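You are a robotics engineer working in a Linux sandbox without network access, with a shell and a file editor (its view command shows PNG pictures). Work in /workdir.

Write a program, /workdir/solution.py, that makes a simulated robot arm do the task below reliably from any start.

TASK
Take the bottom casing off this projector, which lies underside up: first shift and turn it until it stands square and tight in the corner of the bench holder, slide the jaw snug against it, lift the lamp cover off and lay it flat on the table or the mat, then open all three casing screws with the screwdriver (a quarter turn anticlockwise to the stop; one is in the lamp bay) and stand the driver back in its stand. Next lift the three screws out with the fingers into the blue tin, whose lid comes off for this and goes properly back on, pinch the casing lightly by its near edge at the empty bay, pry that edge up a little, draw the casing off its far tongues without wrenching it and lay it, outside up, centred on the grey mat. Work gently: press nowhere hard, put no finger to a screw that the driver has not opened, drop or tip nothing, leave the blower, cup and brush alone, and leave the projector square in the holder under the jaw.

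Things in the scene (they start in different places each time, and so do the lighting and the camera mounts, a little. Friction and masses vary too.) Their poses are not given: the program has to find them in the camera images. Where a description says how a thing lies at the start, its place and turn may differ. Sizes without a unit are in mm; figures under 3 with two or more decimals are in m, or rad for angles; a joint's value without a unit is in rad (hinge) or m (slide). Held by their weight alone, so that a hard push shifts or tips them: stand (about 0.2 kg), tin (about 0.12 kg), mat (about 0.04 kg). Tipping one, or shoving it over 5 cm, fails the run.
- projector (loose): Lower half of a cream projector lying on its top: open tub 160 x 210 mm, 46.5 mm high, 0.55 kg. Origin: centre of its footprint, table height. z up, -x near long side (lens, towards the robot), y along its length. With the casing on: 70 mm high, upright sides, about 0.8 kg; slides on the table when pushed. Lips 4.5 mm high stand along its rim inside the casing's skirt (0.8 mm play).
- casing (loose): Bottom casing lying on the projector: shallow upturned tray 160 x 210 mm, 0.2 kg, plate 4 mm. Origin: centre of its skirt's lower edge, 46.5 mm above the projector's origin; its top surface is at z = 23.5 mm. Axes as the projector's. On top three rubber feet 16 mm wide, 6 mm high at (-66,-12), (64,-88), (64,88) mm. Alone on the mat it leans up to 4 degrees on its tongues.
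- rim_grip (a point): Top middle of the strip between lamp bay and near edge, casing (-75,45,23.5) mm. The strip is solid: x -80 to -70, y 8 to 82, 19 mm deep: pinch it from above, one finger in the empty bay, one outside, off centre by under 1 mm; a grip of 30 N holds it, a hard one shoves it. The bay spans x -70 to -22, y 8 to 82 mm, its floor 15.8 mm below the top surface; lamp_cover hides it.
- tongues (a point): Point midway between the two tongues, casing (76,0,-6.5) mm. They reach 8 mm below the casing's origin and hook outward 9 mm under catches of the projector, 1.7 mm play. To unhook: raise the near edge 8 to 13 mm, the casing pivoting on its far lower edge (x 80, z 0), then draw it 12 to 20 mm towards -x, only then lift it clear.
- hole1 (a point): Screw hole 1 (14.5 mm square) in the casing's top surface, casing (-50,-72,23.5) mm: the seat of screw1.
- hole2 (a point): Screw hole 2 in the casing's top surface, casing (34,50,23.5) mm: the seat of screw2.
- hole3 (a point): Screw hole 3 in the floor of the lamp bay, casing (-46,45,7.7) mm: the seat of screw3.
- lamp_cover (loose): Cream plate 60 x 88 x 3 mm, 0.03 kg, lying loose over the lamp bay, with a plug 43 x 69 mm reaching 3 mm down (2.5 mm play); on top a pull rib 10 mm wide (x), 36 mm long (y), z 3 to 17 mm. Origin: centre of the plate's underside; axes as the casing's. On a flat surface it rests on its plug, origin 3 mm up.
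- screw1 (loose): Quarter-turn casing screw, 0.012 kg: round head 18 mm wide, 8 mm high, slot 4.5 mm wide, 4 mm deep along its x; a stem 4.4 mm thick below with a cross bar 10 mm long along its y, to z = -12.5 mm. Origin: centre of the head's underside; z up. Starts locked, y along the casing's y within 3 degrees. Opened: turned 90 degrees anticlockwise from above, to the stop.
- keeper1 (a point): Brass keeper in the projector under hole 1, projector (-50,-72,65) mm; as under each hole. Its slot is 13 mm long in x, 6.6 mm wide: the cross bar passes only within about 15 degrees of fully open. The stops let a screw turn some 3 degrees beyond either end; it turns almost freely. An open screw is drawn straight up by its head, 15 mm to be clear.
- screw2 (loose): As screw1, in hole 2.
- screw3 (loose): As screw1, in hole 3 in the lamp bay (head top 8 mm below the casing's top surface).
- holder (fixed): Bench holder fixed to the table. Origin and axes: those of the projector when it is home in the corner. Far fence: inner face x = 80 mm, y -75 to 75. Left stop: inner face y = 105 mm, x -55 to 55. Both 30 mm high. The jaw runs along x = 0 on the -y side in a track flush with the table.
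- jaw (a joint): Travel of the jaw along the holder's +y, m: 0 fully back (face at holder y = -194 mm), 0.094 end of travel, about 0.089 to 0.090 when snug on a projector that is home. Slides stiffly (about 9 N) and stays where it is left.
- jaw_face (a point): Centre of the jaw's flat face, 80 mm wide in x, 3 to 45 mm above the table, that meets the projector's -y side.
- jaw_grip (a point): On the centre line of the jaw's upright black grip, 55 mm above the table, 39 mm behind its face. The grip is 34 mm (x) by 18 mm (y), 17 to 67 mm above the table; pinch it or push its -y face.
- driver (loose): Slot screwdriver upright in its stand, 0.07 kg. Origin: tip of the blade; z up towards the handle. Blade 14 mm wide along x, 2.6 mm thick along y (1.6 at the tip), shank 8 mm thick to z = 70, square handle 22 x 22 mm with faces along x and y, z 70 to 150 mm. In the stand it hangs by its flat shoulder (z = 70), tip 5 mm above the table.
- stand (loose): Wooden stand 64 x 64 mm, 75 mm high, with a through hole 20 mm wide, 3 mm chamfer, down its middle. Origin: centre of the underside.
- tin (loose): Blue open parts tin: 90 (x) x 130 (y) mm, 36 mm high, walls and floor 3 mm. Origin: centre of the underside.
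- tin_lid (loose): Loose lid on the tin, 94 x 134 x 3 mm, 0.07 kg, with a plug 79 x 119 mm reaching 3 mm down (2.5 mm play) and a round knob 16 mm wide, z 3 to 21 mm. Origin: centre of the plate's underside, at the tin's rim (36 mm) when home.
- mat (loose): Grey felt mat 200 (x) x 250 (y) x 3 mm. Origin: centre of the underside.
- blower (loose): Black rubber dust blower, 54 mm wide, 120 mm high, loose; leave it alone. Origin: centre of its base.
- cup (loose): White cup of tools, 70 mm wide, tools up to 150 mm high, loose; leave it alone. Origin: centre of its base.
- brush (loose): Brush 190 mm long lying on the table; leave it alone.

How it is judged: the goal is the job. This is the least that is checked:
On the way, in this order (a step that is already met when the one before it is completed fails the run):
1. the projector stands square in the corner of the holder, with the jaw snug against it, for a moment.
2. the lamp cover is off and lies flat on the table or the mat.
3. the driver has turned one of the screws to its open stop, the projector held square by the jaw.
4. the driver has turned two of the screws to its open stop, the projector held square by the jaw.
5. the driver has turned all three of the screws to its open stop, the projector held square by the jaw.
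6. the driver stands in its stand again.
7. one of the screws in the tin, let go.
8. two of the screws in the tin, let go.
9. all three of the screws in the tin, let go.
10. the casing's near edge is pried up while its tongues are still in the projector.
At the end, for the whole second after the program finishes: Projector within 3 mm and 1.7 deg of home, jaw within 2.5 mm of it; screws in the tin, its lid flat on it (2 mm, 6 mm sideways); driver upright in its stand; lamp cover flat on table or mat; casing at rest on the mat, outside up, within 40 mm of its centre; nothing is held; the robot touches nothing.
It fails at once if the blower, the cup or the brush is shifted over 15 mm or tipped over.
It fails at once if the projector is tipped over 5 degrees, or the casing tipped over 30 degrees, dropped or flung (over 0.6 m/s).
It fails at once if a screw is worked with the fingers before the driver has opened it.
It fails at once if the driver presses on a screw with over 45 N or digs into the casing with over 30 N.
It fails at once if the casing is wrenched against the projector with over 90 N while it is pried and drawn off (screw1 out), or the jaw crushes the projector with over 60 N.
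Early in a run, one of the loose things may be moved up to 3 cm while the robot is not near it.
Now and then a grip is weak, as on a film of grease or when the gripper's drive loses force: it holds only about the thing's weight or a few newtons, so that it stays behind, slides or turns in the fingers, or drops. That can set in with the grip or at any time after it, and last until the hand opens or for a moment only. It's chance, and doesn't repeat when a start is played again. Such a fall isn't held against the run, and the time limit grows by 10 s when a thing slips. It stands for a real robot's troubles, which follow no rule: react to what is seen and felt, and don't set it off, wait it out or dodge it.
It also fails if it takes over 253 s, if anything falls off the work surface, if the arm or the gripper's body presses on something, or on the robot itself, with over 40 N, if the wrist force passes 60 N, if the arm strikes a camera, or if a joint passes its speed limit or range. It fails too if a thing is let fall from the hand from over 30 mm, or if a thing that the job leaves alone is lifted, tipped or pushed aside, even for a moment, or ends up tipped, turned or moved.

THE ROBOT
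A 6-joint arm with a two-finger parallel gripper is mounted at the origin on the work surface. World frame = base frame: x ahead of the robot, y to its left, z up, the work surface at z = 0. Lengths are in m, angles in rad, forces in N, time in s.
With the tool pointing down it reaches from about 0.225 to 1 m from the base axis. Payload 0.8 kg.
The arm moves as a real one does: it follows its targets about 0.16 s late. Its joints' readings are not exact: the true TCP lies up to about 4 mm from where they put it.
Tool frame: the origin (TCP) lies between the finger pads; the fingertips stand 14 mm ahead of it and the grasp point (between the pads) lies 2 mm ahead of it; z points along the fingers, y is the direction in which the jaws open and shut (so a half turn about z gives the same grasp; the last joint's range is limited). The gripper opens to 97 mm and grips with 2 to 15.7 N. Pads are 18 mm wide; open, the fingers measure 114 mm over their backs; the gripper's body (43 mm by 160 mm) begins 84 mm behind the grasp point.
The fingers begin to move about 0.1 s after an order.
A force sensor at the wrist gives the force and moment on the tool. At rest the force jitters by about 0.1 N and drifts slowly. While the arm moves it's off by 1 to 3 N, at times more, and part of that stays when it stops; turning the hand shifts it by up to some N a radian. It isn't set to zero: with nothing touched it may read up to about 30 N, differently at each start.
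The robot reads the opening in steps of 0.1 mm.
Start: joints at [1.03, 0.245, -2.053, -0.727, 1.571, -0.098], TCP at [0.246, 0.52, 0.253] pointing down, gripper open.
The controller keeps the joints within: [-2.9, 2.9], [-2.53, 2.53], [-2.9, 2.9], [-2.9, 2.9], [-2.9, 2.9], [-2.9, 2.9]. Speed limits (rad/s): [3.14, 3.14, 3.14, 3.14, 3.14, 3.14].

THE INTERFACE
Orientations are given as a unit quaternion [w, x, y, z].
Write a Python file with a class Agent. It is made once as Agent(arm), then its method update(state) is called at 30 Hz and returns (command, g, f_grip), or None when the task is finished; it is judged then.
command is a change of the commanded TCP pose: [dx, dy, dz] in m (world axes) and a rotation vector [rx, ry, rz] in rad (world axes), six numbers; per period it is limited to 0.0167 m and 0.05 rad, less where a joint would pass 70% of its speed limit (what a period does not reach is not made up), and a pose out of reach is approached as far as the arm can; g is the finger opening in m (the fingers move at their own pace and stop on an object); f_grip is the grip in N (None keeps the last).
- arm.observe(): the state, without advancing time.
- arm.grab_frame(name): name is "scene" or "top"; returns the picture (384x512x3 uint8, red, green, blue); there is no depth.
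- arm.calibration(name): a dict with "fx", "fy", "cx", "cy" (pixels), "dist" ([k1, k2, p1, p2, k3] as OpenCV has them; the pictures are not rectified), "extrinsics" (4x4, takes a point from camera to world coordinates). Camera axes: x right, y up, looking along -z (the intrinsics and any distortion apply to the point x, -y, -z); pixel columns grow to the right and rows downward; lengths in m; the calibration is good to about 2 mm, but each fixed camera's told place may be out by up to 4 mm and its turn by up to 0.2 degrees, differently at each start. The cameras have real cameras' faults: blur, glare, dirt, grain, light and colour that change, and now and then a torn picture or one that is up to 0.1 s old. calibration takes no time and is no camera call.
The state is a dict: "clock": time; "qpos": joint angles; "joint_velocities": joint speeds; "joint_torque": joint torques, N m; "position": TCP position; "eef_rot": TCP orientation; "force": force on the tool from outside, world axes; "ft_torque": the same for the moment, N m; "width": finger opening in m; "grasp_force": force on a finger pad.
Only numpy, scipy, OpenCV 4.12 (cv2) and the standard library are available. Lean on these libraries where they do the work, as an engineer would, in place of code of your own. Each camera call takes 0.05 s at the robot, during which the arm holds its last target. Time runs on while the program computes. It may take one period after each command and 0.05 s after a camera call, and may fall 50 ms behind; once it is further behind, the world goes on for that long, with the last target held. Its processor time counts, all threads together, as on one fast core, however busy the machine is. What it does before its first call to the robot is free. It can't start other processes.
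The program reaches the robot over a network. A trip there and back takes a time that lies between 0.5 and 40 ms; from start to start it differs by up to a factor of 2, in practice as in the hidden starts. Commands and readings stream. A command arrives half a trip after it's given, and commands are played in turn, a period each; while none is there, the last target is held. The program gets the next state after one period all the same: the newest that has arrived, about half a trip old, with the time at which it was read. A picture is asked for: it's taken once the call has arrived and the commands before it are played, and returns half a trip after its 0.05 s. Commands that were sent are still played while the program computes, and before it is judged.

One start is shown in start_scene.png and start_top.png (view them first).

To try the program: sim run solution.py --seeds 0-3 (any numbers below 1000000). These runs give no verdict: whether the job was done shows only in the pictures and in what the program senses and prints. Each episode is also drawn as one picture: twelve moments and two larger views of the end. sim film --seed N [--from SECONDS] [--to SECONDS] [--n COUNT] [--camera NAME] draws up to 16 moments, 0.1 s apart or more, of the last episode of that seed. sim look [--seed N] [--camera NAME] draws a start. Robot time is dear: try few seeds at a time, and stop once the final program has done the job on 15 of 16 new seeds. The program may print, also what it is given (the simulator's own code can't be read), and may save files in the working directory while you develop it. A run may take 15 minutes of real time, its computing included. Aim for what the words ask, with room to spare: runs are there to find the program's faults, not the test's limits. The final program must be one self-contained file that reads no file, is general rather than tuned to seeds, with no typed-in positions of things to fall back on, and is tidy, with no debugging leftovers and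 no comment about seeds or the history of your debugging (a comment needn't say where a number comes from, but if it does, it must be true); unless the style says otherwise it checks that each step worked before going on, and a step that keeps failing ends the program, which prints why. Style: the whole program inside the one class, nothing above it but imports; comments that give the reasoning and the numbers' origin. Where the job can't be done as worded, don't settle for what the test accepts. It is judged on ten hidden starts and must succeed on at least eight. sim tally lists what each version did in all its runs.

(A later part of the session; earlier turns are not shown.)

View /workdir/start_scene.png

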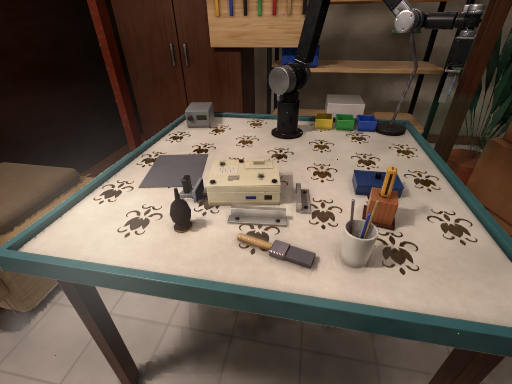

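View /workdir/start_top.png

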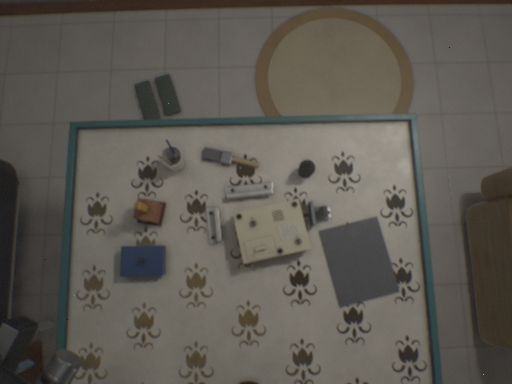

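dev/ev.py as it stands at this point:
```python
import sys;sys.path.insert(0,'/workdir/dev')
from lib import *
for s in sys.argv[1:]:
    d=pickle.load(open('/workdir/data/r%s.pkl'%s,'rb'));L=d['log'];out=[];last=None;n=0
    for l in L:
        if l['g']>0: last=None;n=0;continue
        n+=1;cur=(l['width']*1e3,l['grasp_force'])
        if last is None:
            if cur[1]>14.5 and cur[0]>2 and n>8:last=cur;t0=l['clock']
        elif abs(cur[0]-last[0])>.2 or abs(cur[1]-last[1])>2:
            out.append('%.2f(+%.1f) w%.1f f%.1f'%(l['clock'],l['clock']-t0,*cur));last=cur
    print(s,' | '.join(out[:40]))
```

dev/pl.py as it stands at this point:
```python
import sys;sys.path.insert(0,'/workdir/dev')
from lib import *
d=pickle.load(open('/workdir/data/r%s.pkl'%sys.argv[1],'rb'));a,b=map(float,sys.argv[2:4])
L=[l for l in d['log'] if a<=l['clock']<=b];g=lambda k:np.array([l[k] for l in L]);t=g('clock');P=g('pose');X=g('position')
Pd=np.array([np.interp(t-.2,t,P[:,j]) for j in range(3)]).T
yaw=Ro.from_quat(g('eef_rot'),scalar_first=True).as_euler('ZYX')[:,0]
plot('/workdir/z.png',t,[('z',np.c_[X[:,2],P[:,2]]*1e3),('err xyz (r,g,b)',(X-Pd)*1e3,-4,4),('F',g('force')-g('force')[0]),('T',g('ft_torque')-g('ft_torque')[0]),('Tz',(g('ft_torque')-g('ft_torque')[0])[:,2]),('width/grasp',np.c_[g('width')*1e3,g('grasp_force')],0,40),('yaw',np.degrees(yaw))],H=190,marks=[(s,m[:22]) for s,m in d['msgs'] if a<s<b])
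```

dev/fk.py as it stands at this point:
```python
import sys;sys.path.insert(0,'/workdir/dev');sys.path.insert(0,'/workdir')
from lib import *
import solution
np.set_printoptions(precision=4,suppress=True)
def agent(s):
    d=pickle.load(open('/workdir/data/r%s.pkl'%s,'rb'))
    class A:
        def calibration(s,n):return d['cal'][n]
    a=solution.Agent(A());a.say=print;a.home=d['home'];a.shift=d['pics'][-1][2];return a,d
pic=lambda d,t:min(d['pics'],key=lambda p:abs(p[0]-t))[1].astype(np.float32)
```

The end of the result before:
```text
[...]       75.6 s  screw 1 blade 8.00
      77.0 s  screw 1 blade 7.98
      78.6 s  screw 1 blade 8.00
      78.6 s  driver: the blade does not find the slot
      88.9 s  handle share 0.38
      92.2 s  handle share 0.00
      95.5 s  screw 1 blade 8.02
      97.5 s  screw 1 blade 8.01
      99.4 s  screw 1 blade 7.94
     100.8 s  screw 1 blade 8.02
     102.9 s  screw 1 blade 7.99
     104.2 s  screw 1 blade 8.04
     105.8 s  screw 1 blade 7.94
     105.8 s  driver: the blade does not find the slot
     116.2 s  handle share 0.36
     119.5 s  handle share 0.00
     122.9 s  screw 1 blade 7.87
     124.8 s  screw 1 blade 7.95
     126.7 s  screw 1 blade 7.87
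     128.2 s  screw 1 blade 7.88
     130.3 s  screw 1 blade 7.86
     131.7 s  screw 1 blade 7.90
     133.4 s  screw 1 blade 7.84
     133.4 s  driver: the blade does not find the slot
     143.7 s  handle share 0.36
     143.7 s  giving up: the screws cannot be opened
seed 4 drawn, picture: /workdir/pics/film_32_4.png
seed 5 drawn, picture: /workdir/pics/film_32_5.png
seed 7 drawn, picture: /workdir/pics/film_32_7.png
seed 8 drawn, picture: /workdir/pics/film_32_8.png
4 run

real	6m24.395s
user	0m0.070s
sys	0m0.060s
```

```bash
cd /workdir; python3 dev/ev.py 8 5 4 7; python3 dev/pl.py 8 59 69; cp z.png z2.png; python3 dev/pl.py 5 3 21; python3 - <<'E'
import sys;sys.path.insert(0,'dev')
from fk import *
a=cv2.imread('z2.png');b=cv2.imread('z.png');cv2.imwrite('z.png',np.vstack([a[:190*3],b[:190*5]]))
T=[]
for s,t in((4,48),(7,48),(5,1),(5,21)):
    a,d=agent(s);T.append(cv2.resize((pic(d,t)[150:310,170:330]*200).clip(0,255).astype(np.uint8),None,fx=3,fy=3,interpolation=cv2.INTER_CUBIC))
cv2.imwrite('z1.png',np.hstack(T)[:,:,::-1])
E
```

View /workdir/z.png

View /workdir/z1.png

```text
8 53.71(+0.2) w21.9 f6.6 | 53.74(+0.2) w22.1 f2.5
5 74.21(+3.2) w22.1 f2.0 | 84.84(+8.0) w21.9 f6.0
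4 44.95(+1.6) w10.5 f0.0 | 44.98(+1.6) w11.6 f0.0 | 45.02(+1.6) w12.2 f0.0 | 45.05(+1.7) w12.5 f0.0 | 45.08(+1.7) w12.7 f0.0 | 45.22(+1.8) w12.2 f0.0 | 45.25(+1.9) w9.6 f0.0 | 45.28(+1.9) w5.8 f0.0 | 45.32(+1.9) w2.9 f0.0
7 44.72(+2.1) w10.5 f0.0 | 44.75(+2.2) w11.6 f0.0 | 44.78(+2.2) w12.2 f0.0 | 44.82(+2.2) w12.5 f0.0 | 44.85(+2.3) w12.7 f0.0 | 44.98(+2.4) w12.2 f0.0 | 45.02(+2.4) w9.6 f0.0 | 45.05(+2.5) w5.8 f0.0 | 45.08(+2.5) w2.9 f0.0
```

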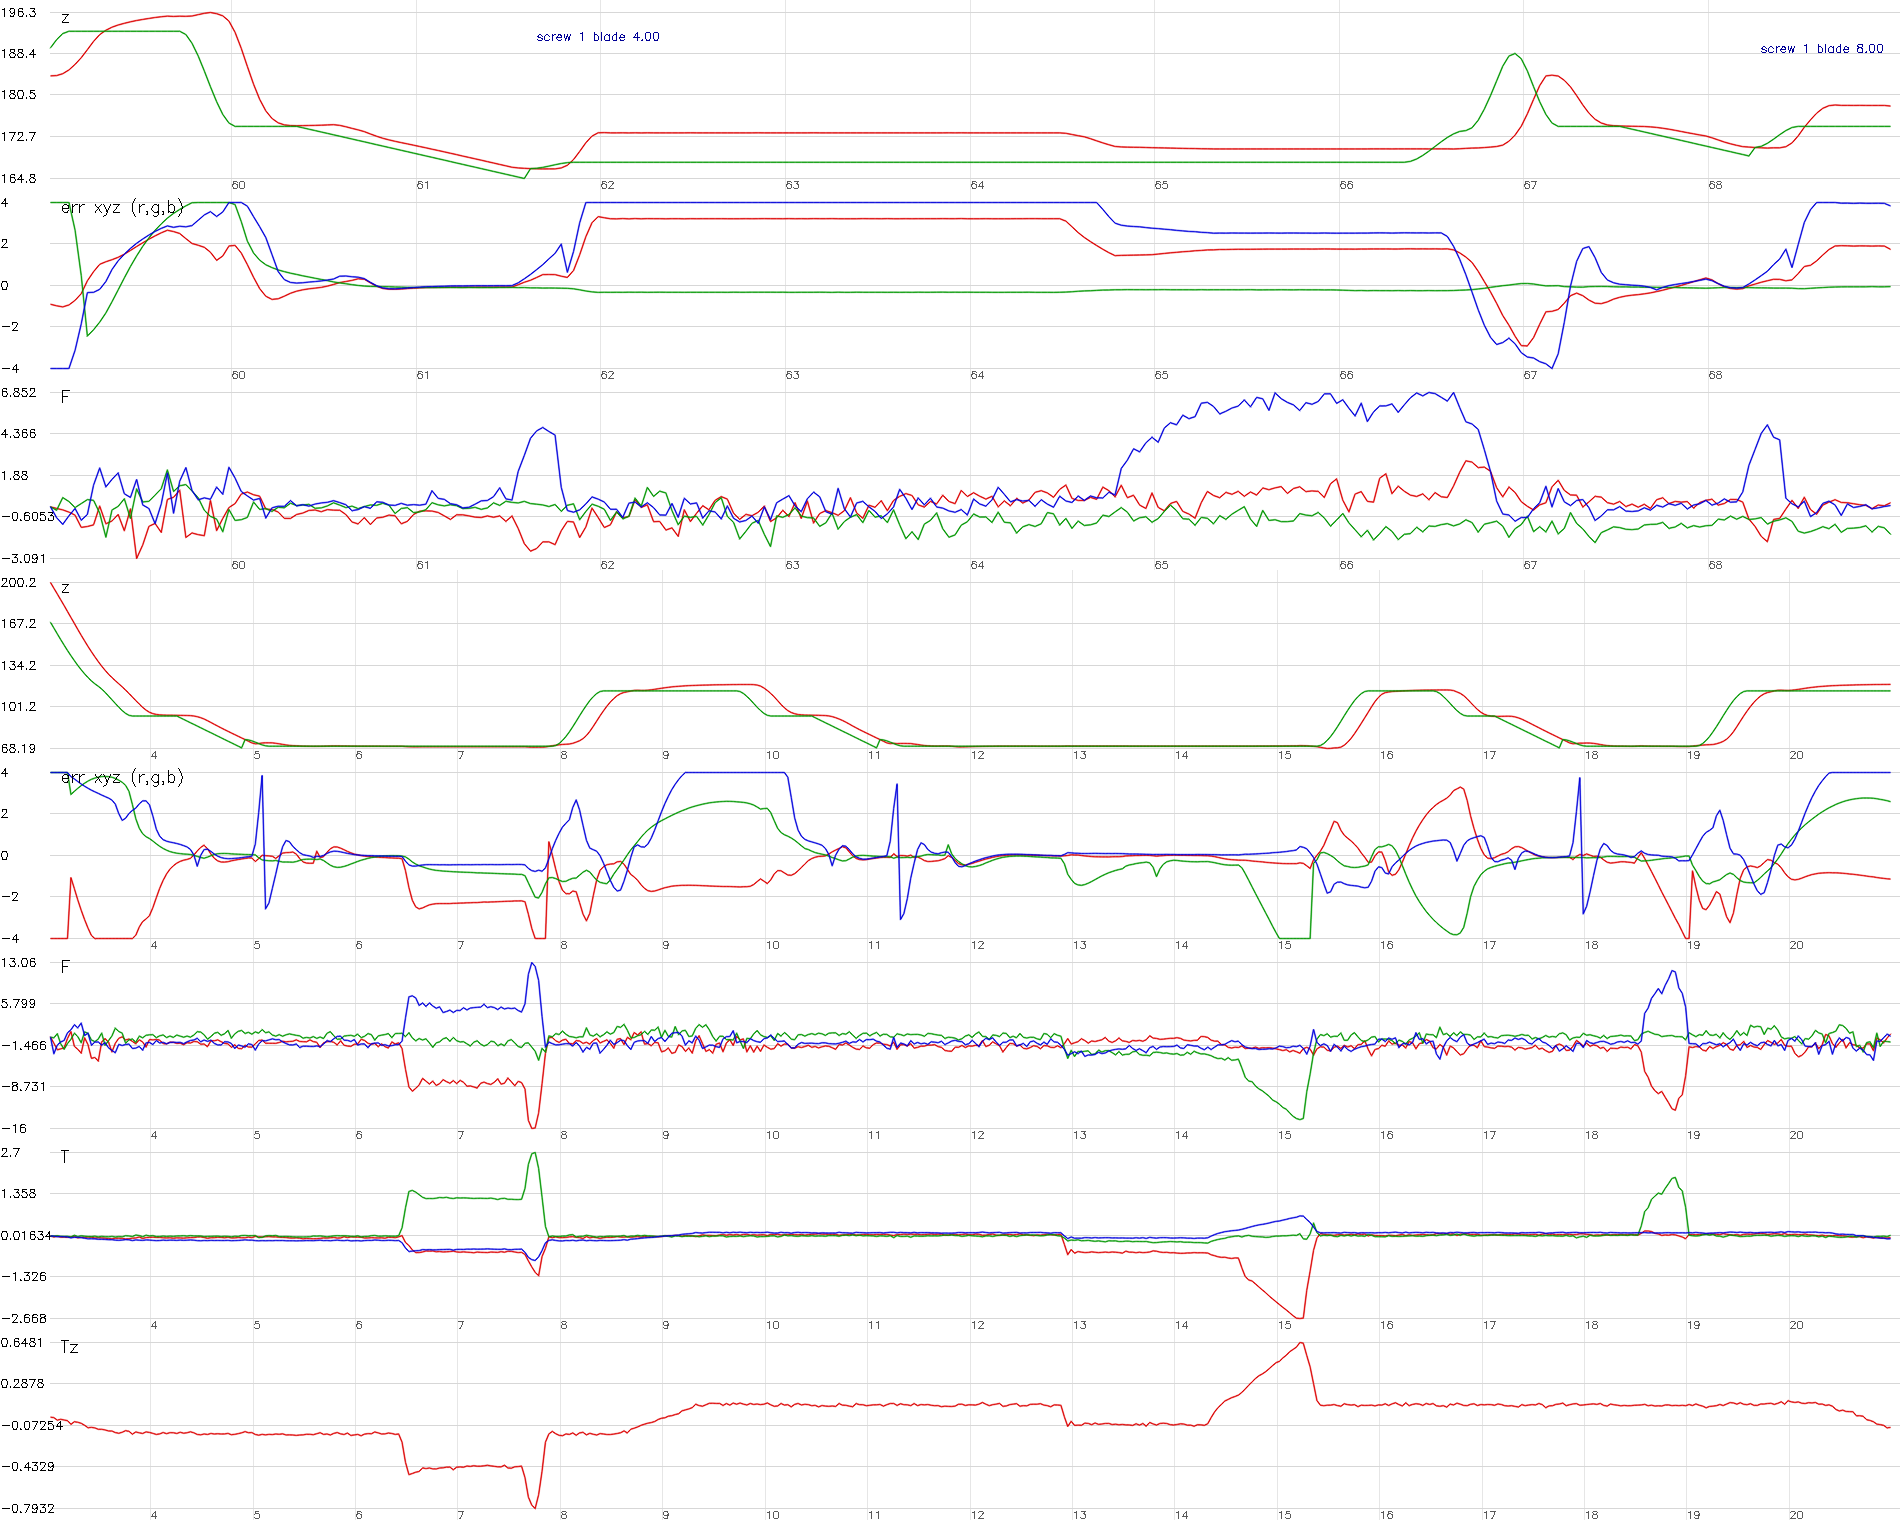

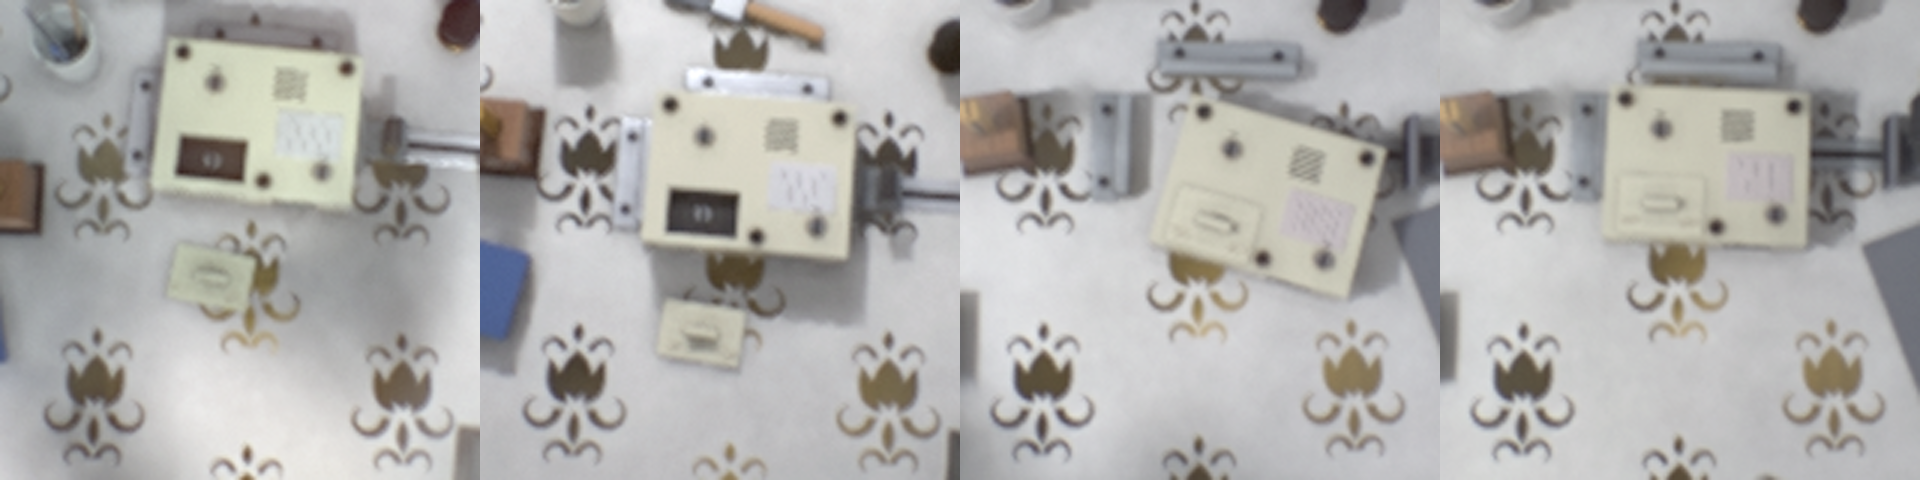

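```bash
cd /workdir; python3 - <<'E'
import sys;sys.path.insert(0,'dev')
from fk import *
np.set_printoptions(precision=1,suppress=True,linewidth=200)
for s,a,b in((11,90.9,93.3),(11,58.4,59.3)):
  _,d=agent(s)
  L=[l for l in d['log'] if a<l['clock']<b]
  for l in L[::2]:print('%.2f'%l['clock'],((ik(l['pose'],l['pose'][3])-l['qpos'])*1e3)[:4],((l['qpos']-L[0]['qpos'])*1e3)[:4],l['joint_torque'][:4],l['force']-L[0]['force'],'%.1f'%l['grasp_force'])
  print()
E
```

```text
90.92 [ 0.1  4.6  0.1 -4.2] [0. 0. 0. 0.] [ -4.6 -11.9   2.2  -2.3] [0. 0. 0.] 0.0
90.99 [ 0.1  4.6  0.1 -4.2] [ 0.   1.4  0.  -1.4] [ -4.6 -11.9   2.1  -2.3] [-0.2 -0.   0.4] 0.0
91.06 [ 0.1  4.6  0.1 -4.2] [-0.   2.8  0.  -2.9] [ -4.6 -11.9   2.   -2.3] [ 0.1 -0.2  0.1] 0.0
91.12 [ 0.1 -0.1  0.1  0.8] [-0.   4.1  0.  -4.4] [ -4.6 -11.7   1.9  -2.2] [-2.6 -1.1  4.6] 2.6
91.19 [ 0.1 -1.1  0.   3.6] [-0.   4.6  0.1 -6.8] [ -4.6 -10.3   1.8  -1.8] [-3.3 -1.2  6.2] 3.1
91.26 [ 0.1 -2.3  0.   4.9] [ 0.   4.7  0.1 -6.9] [ -4.6 -28.7   1.8  -1.2] [-2.6 -1.1  5.7] 2.8
91.33 [ 0.1 -3.1  0.   5.7] [ 0.   4.7  0.1 -6.9] [ -4.6 -30.5   2.3  -0.6] [-2.3 -0.9  5.5] 2.8
91.39 [ 0.1 -3.3  0.   5.9] [ 0.   4.7  0.1 -6.9] [ -4.6 -28.8   6.8  -0.2] [-2.4 -1.   5.8] 2.8
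91.46 [ 0.1 -3.3 -0.   5.7] [ 0.   4.7  0.1 -6.7] [ -4.6 -26.7   7.2  -0.1] [-1.5 -0.5  5.7] 2.8
91.53 [ 0.1 -3.3 -0.   5.7] [-0.   4.7  0.2 -6.7] [ -4.6 -24.6   6.2   0. ] [-1.1 -0.6  5.7] 2.8
91.59 [ 0.1 -3.3 -0.   5.7] [-0.   4.7  0.2 -6.7] [ -4.6 -22.8   5.1  -0. ] [-1.2 -0.7  5.8] 2.8
91.66 [ 0.1 -3.3 -0.   5.7] [-0.   4.7  0.2 -6.7] [ -4.6 -21.6   4.2  -0. ] [-1.2 -0.6  5.8] 2.8
91.72 [ 0.1 -3.3 -0.   5.7] [-0.   4.7  0.2 -6.7] [ -4.6 -20.7   3.4  -0.1] [-1.2 -0.6  5.8] 2.8
91.79 [ 0.1 -3.3 -0.   5.7] [-0.   4.7  0.2 -6.7] [ -4.6 -20.1   2.9  -0.1] [-1.2 -0.7  5.7] 2.8
91.86 [ 0.1 -3.3 -0.   5.7] [-0.   4.7  0.2 -6.7] [ -4.6 -19.7   2.6  -0.2] [-1.2 -0.6  5.7] 2.8
91.92 [ 0.1 -3.3 -0.   5.7] [-0.   4.7  0.2 -6.7] [ -4.6 -19.5   2.3  -0.2] [-1.2 -0.8  5.6] 2.8
91.99 [ 0.1 -3.3 -0.   5.7] [ 0.   4.7  0.2 -6.7] [ -4.6 -19.3   2.1  -0.2] [-1.2 -0.7  5.7] 2.8
92.06 [ 0.1 -3.3 -0.   5.7] [-0.   4.7  0.2 -6.7] [ -4.6 -19.2   2.   -0.2] [-1.1 -0.6  5.7] 2.8
92.12 [ 0.1 -3.3 -0.   5.7] [-0.   4.7  0.2 -6.7] [ -4.6 -19.1   2.   -0.2] [-1.1 -0.7  5.6] 2.8
92.19 [ 0.1 -3.3 -0.   5.7] [ 0.   4.7  0.2 -6.7] [ -4.6 -19.    1.9  -0.2] [-1.1 -0.7  5.8] 2.8
92.26 [ 0.1 -3.3 -0.   5.7] [-0.   4.7  0.2 -6.7] [ -4.6 -19.    1.9  -0.2] [-1.4 -0.5  5.7] 2.8
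92.33 [ 0.1 -3.3 -0.1  5.7] [ 0.   4.7  0.2 -6.7] [ -4.6 -19.    1.8  -0.2] [-0.3  0.6  4.7] 2.1
92.39 [ 0.1 -3.3 -0.1  5.7] [ 0.   4.7  0.2 -6.7] [ -4.6 -20.2   1.8   0.1] [-0.   0.7  4.6] 2.2
92.46 [ 0.  -3.2 -0.1  5.2] [ 0.1  4.6  0.3 -6.2] [ -4.6 -21.8   1.7   0.3] [0.1 1.1 6.3] 3.0
92.53 [-0.1 -3.2 -0.1  5.2] [ 0.1  4.6  0.3 -6.2] [ -4.6 -21.8   1.7   0.4] [-0.7  2.3  6.8] 9.6
92.59 [ 0.  -3.2 -0.1  5.2] [ 0.1  4.6  0.3 -6.2] [ -4.6 -21.8   1.7   0.4] [-0.8  2.1  7. ] 17.2
92.66 [-0.  -3.6 -0.1  5.6] [ 0.1  4.6  0.3 -6.2] [ -4.6 -21.8   1.7   0.3] [-0.9  1.9  7.3] 17.2
92.72 [-0.  -6.3 -0.1  8.3] [ 0.1  4.6  0.3 -6.2] [ -4.6 -21.9   1.7   0.4] [-0.6  1.8  7.3] 17.2
92.79 [ -0.  -10.3   0.   12.3] [ 0.1  4.6  0.3 -6.2] [ -4.6 -23.6   1.7   0.5] [-0.9  1.9  7.2] 17.2
92.86 [ -0.  -14.2   0.   16. ] [ 0.1  4.6  0.4 -5.8] [ -4.6 -28.7   1.7   0.8] [1.2 2.4 7.5] 17.5
92.92 [  0.1 -16.2   0.2  15.9] [-0.   3.9  0.3 -3. ] [ -4.6 -31.1   1.8   0.4] [1.8 0.6 4.1] 17.4
92.99 [  0.1 -15.5   0.5  10.6] [0.  2.  0.1 3.7] [ -4.6 -34.9   1.8  -0.5] [-0.1  0.1  0.1] 16.8
93.06 [  0.1 -17.8   1.6  11.5] [ 0.  -1.2 -0.8  8.6] [ -4.6 -34.8   3.1  -0.8] [ 0.2 -0.5 -1.2] 16.3
93.12 [  1.9 -20.8   4.   17.7] [-0.  -5.2 -1.3 11.2] [ -4.6 -34.9   3.2  -0.7] [ 0.2 -0.6 -1. ] 16.4
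93.19 [  7.  -19.8   8.7  22.3] [-0.  -9.9 -1.3 15. ] [  1.9 -36.    3.8  -0.7] [ 0.6 -0.4 -1.6] 16.4
93.26 [ 14.9 -11.7  15.5  21.4] [  0.1 -16.1  -1.3  20.9] [  6.2 -34.6   5.6  -0.7] [ 0.8  0.4 -0.5] 16.4

58.42 [ 0.1  3.3 -0.8 -4. ] [0. 0. 0. 0.] [-4.6 -6.8  3.5 -2.5] [0. 0. 0.] 15.7
58.49 [ 0.1  3.3 -0.8 -4. ] [ 0.   1.  -0.4 -1.3] [-4.6 -6.8  3.4 -2.4] [-0.1  0.2 -0.6] 15.7
58.56 [ 0.1  3.4 -0.9 -3.7] [ 0.   1.8 -0.5 -3. ] [-4.6 -5.9  3.1 -2.3] [-0.9 -0.4  2.1] 15.7
58.62 [ 0.1 -0.5  0.3  2.2] [ 0.   2.3 -0.5 -4.2] [-4.6 -4.6  2.8 -2.3] [-1.7 -0.6  4.1] 15.7
58.69 [ 0.1 -1.5  0.5  4.1] [ 0.   2.6 -0.5 -5.2] [ -4.6 -17.6   6.2  -1.8] [-1.8 -0.6  4.3] 15.7
58.76 [ 0.1 -2.4  0.9  5.4] [-0.   2.6 -0.5 -5.2] [ -4.6 -27.    9.2  -0.8] [-1.7 -0.6  4.3] 15.7
58.83 [ 0.1 -2.3  1.   4.7] [-0.   2.  -0.5 -3.9] [ -4.6 -26.1  10.   -0.6] [-0.7 -0.6  1.9] 15.7
58.89 [ 0.1 -1.7  1.1  3. ] [ 0.   1.4 -0.5 -2.2] [ -4.6 -26.8  10.4  -0.6] [-0.2 -0.6  0.2] 15.7
58.96 [ 0.1 -1.2  1.1  1.4] [ 0.   1.  -0.6 -0.7] [ -4.6 -27.1  10.6  -0.7] [-0.1  0.3 -0.3] 15.7
59.02 [ 0.1 -1.   1.1  0.6] [ 0.   0.8 -0.6  0.1] [ -4.6 -26.6  10.2  -0.8] [-0.5  0.1 -0.3] 15.7
59.09 [ 0.1 -1.   1.1  0.6] [ 0.   0.8 -0.6  0.1] [ -4.6 -25.1   9.6  -0.8] [-0.2 -0.8  0.3] 15.7
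59.16 [ 0.1 -1.   1.1  0.6] [ 0.   0.8 -0.6  0.1] [ -4.6 -24.    9.2  -0.8] [-0.3  0.8  0.4] 15.7
59.23 [ 0.1 -1.   1.1  0.6] [ 0.   0.8 -0.6  0.1] [ -4.6 -23.3   8.9  -0.8] [-0.8  0.4  0.3] 15.7
59.29 [ 0.1 -1.   1.1  0.6] [ 0.   0.8 -0.6  0.1] [ -4.6 -22.9   8.7  -0.9] [-0.6  0.4  0.7] 15.7
```

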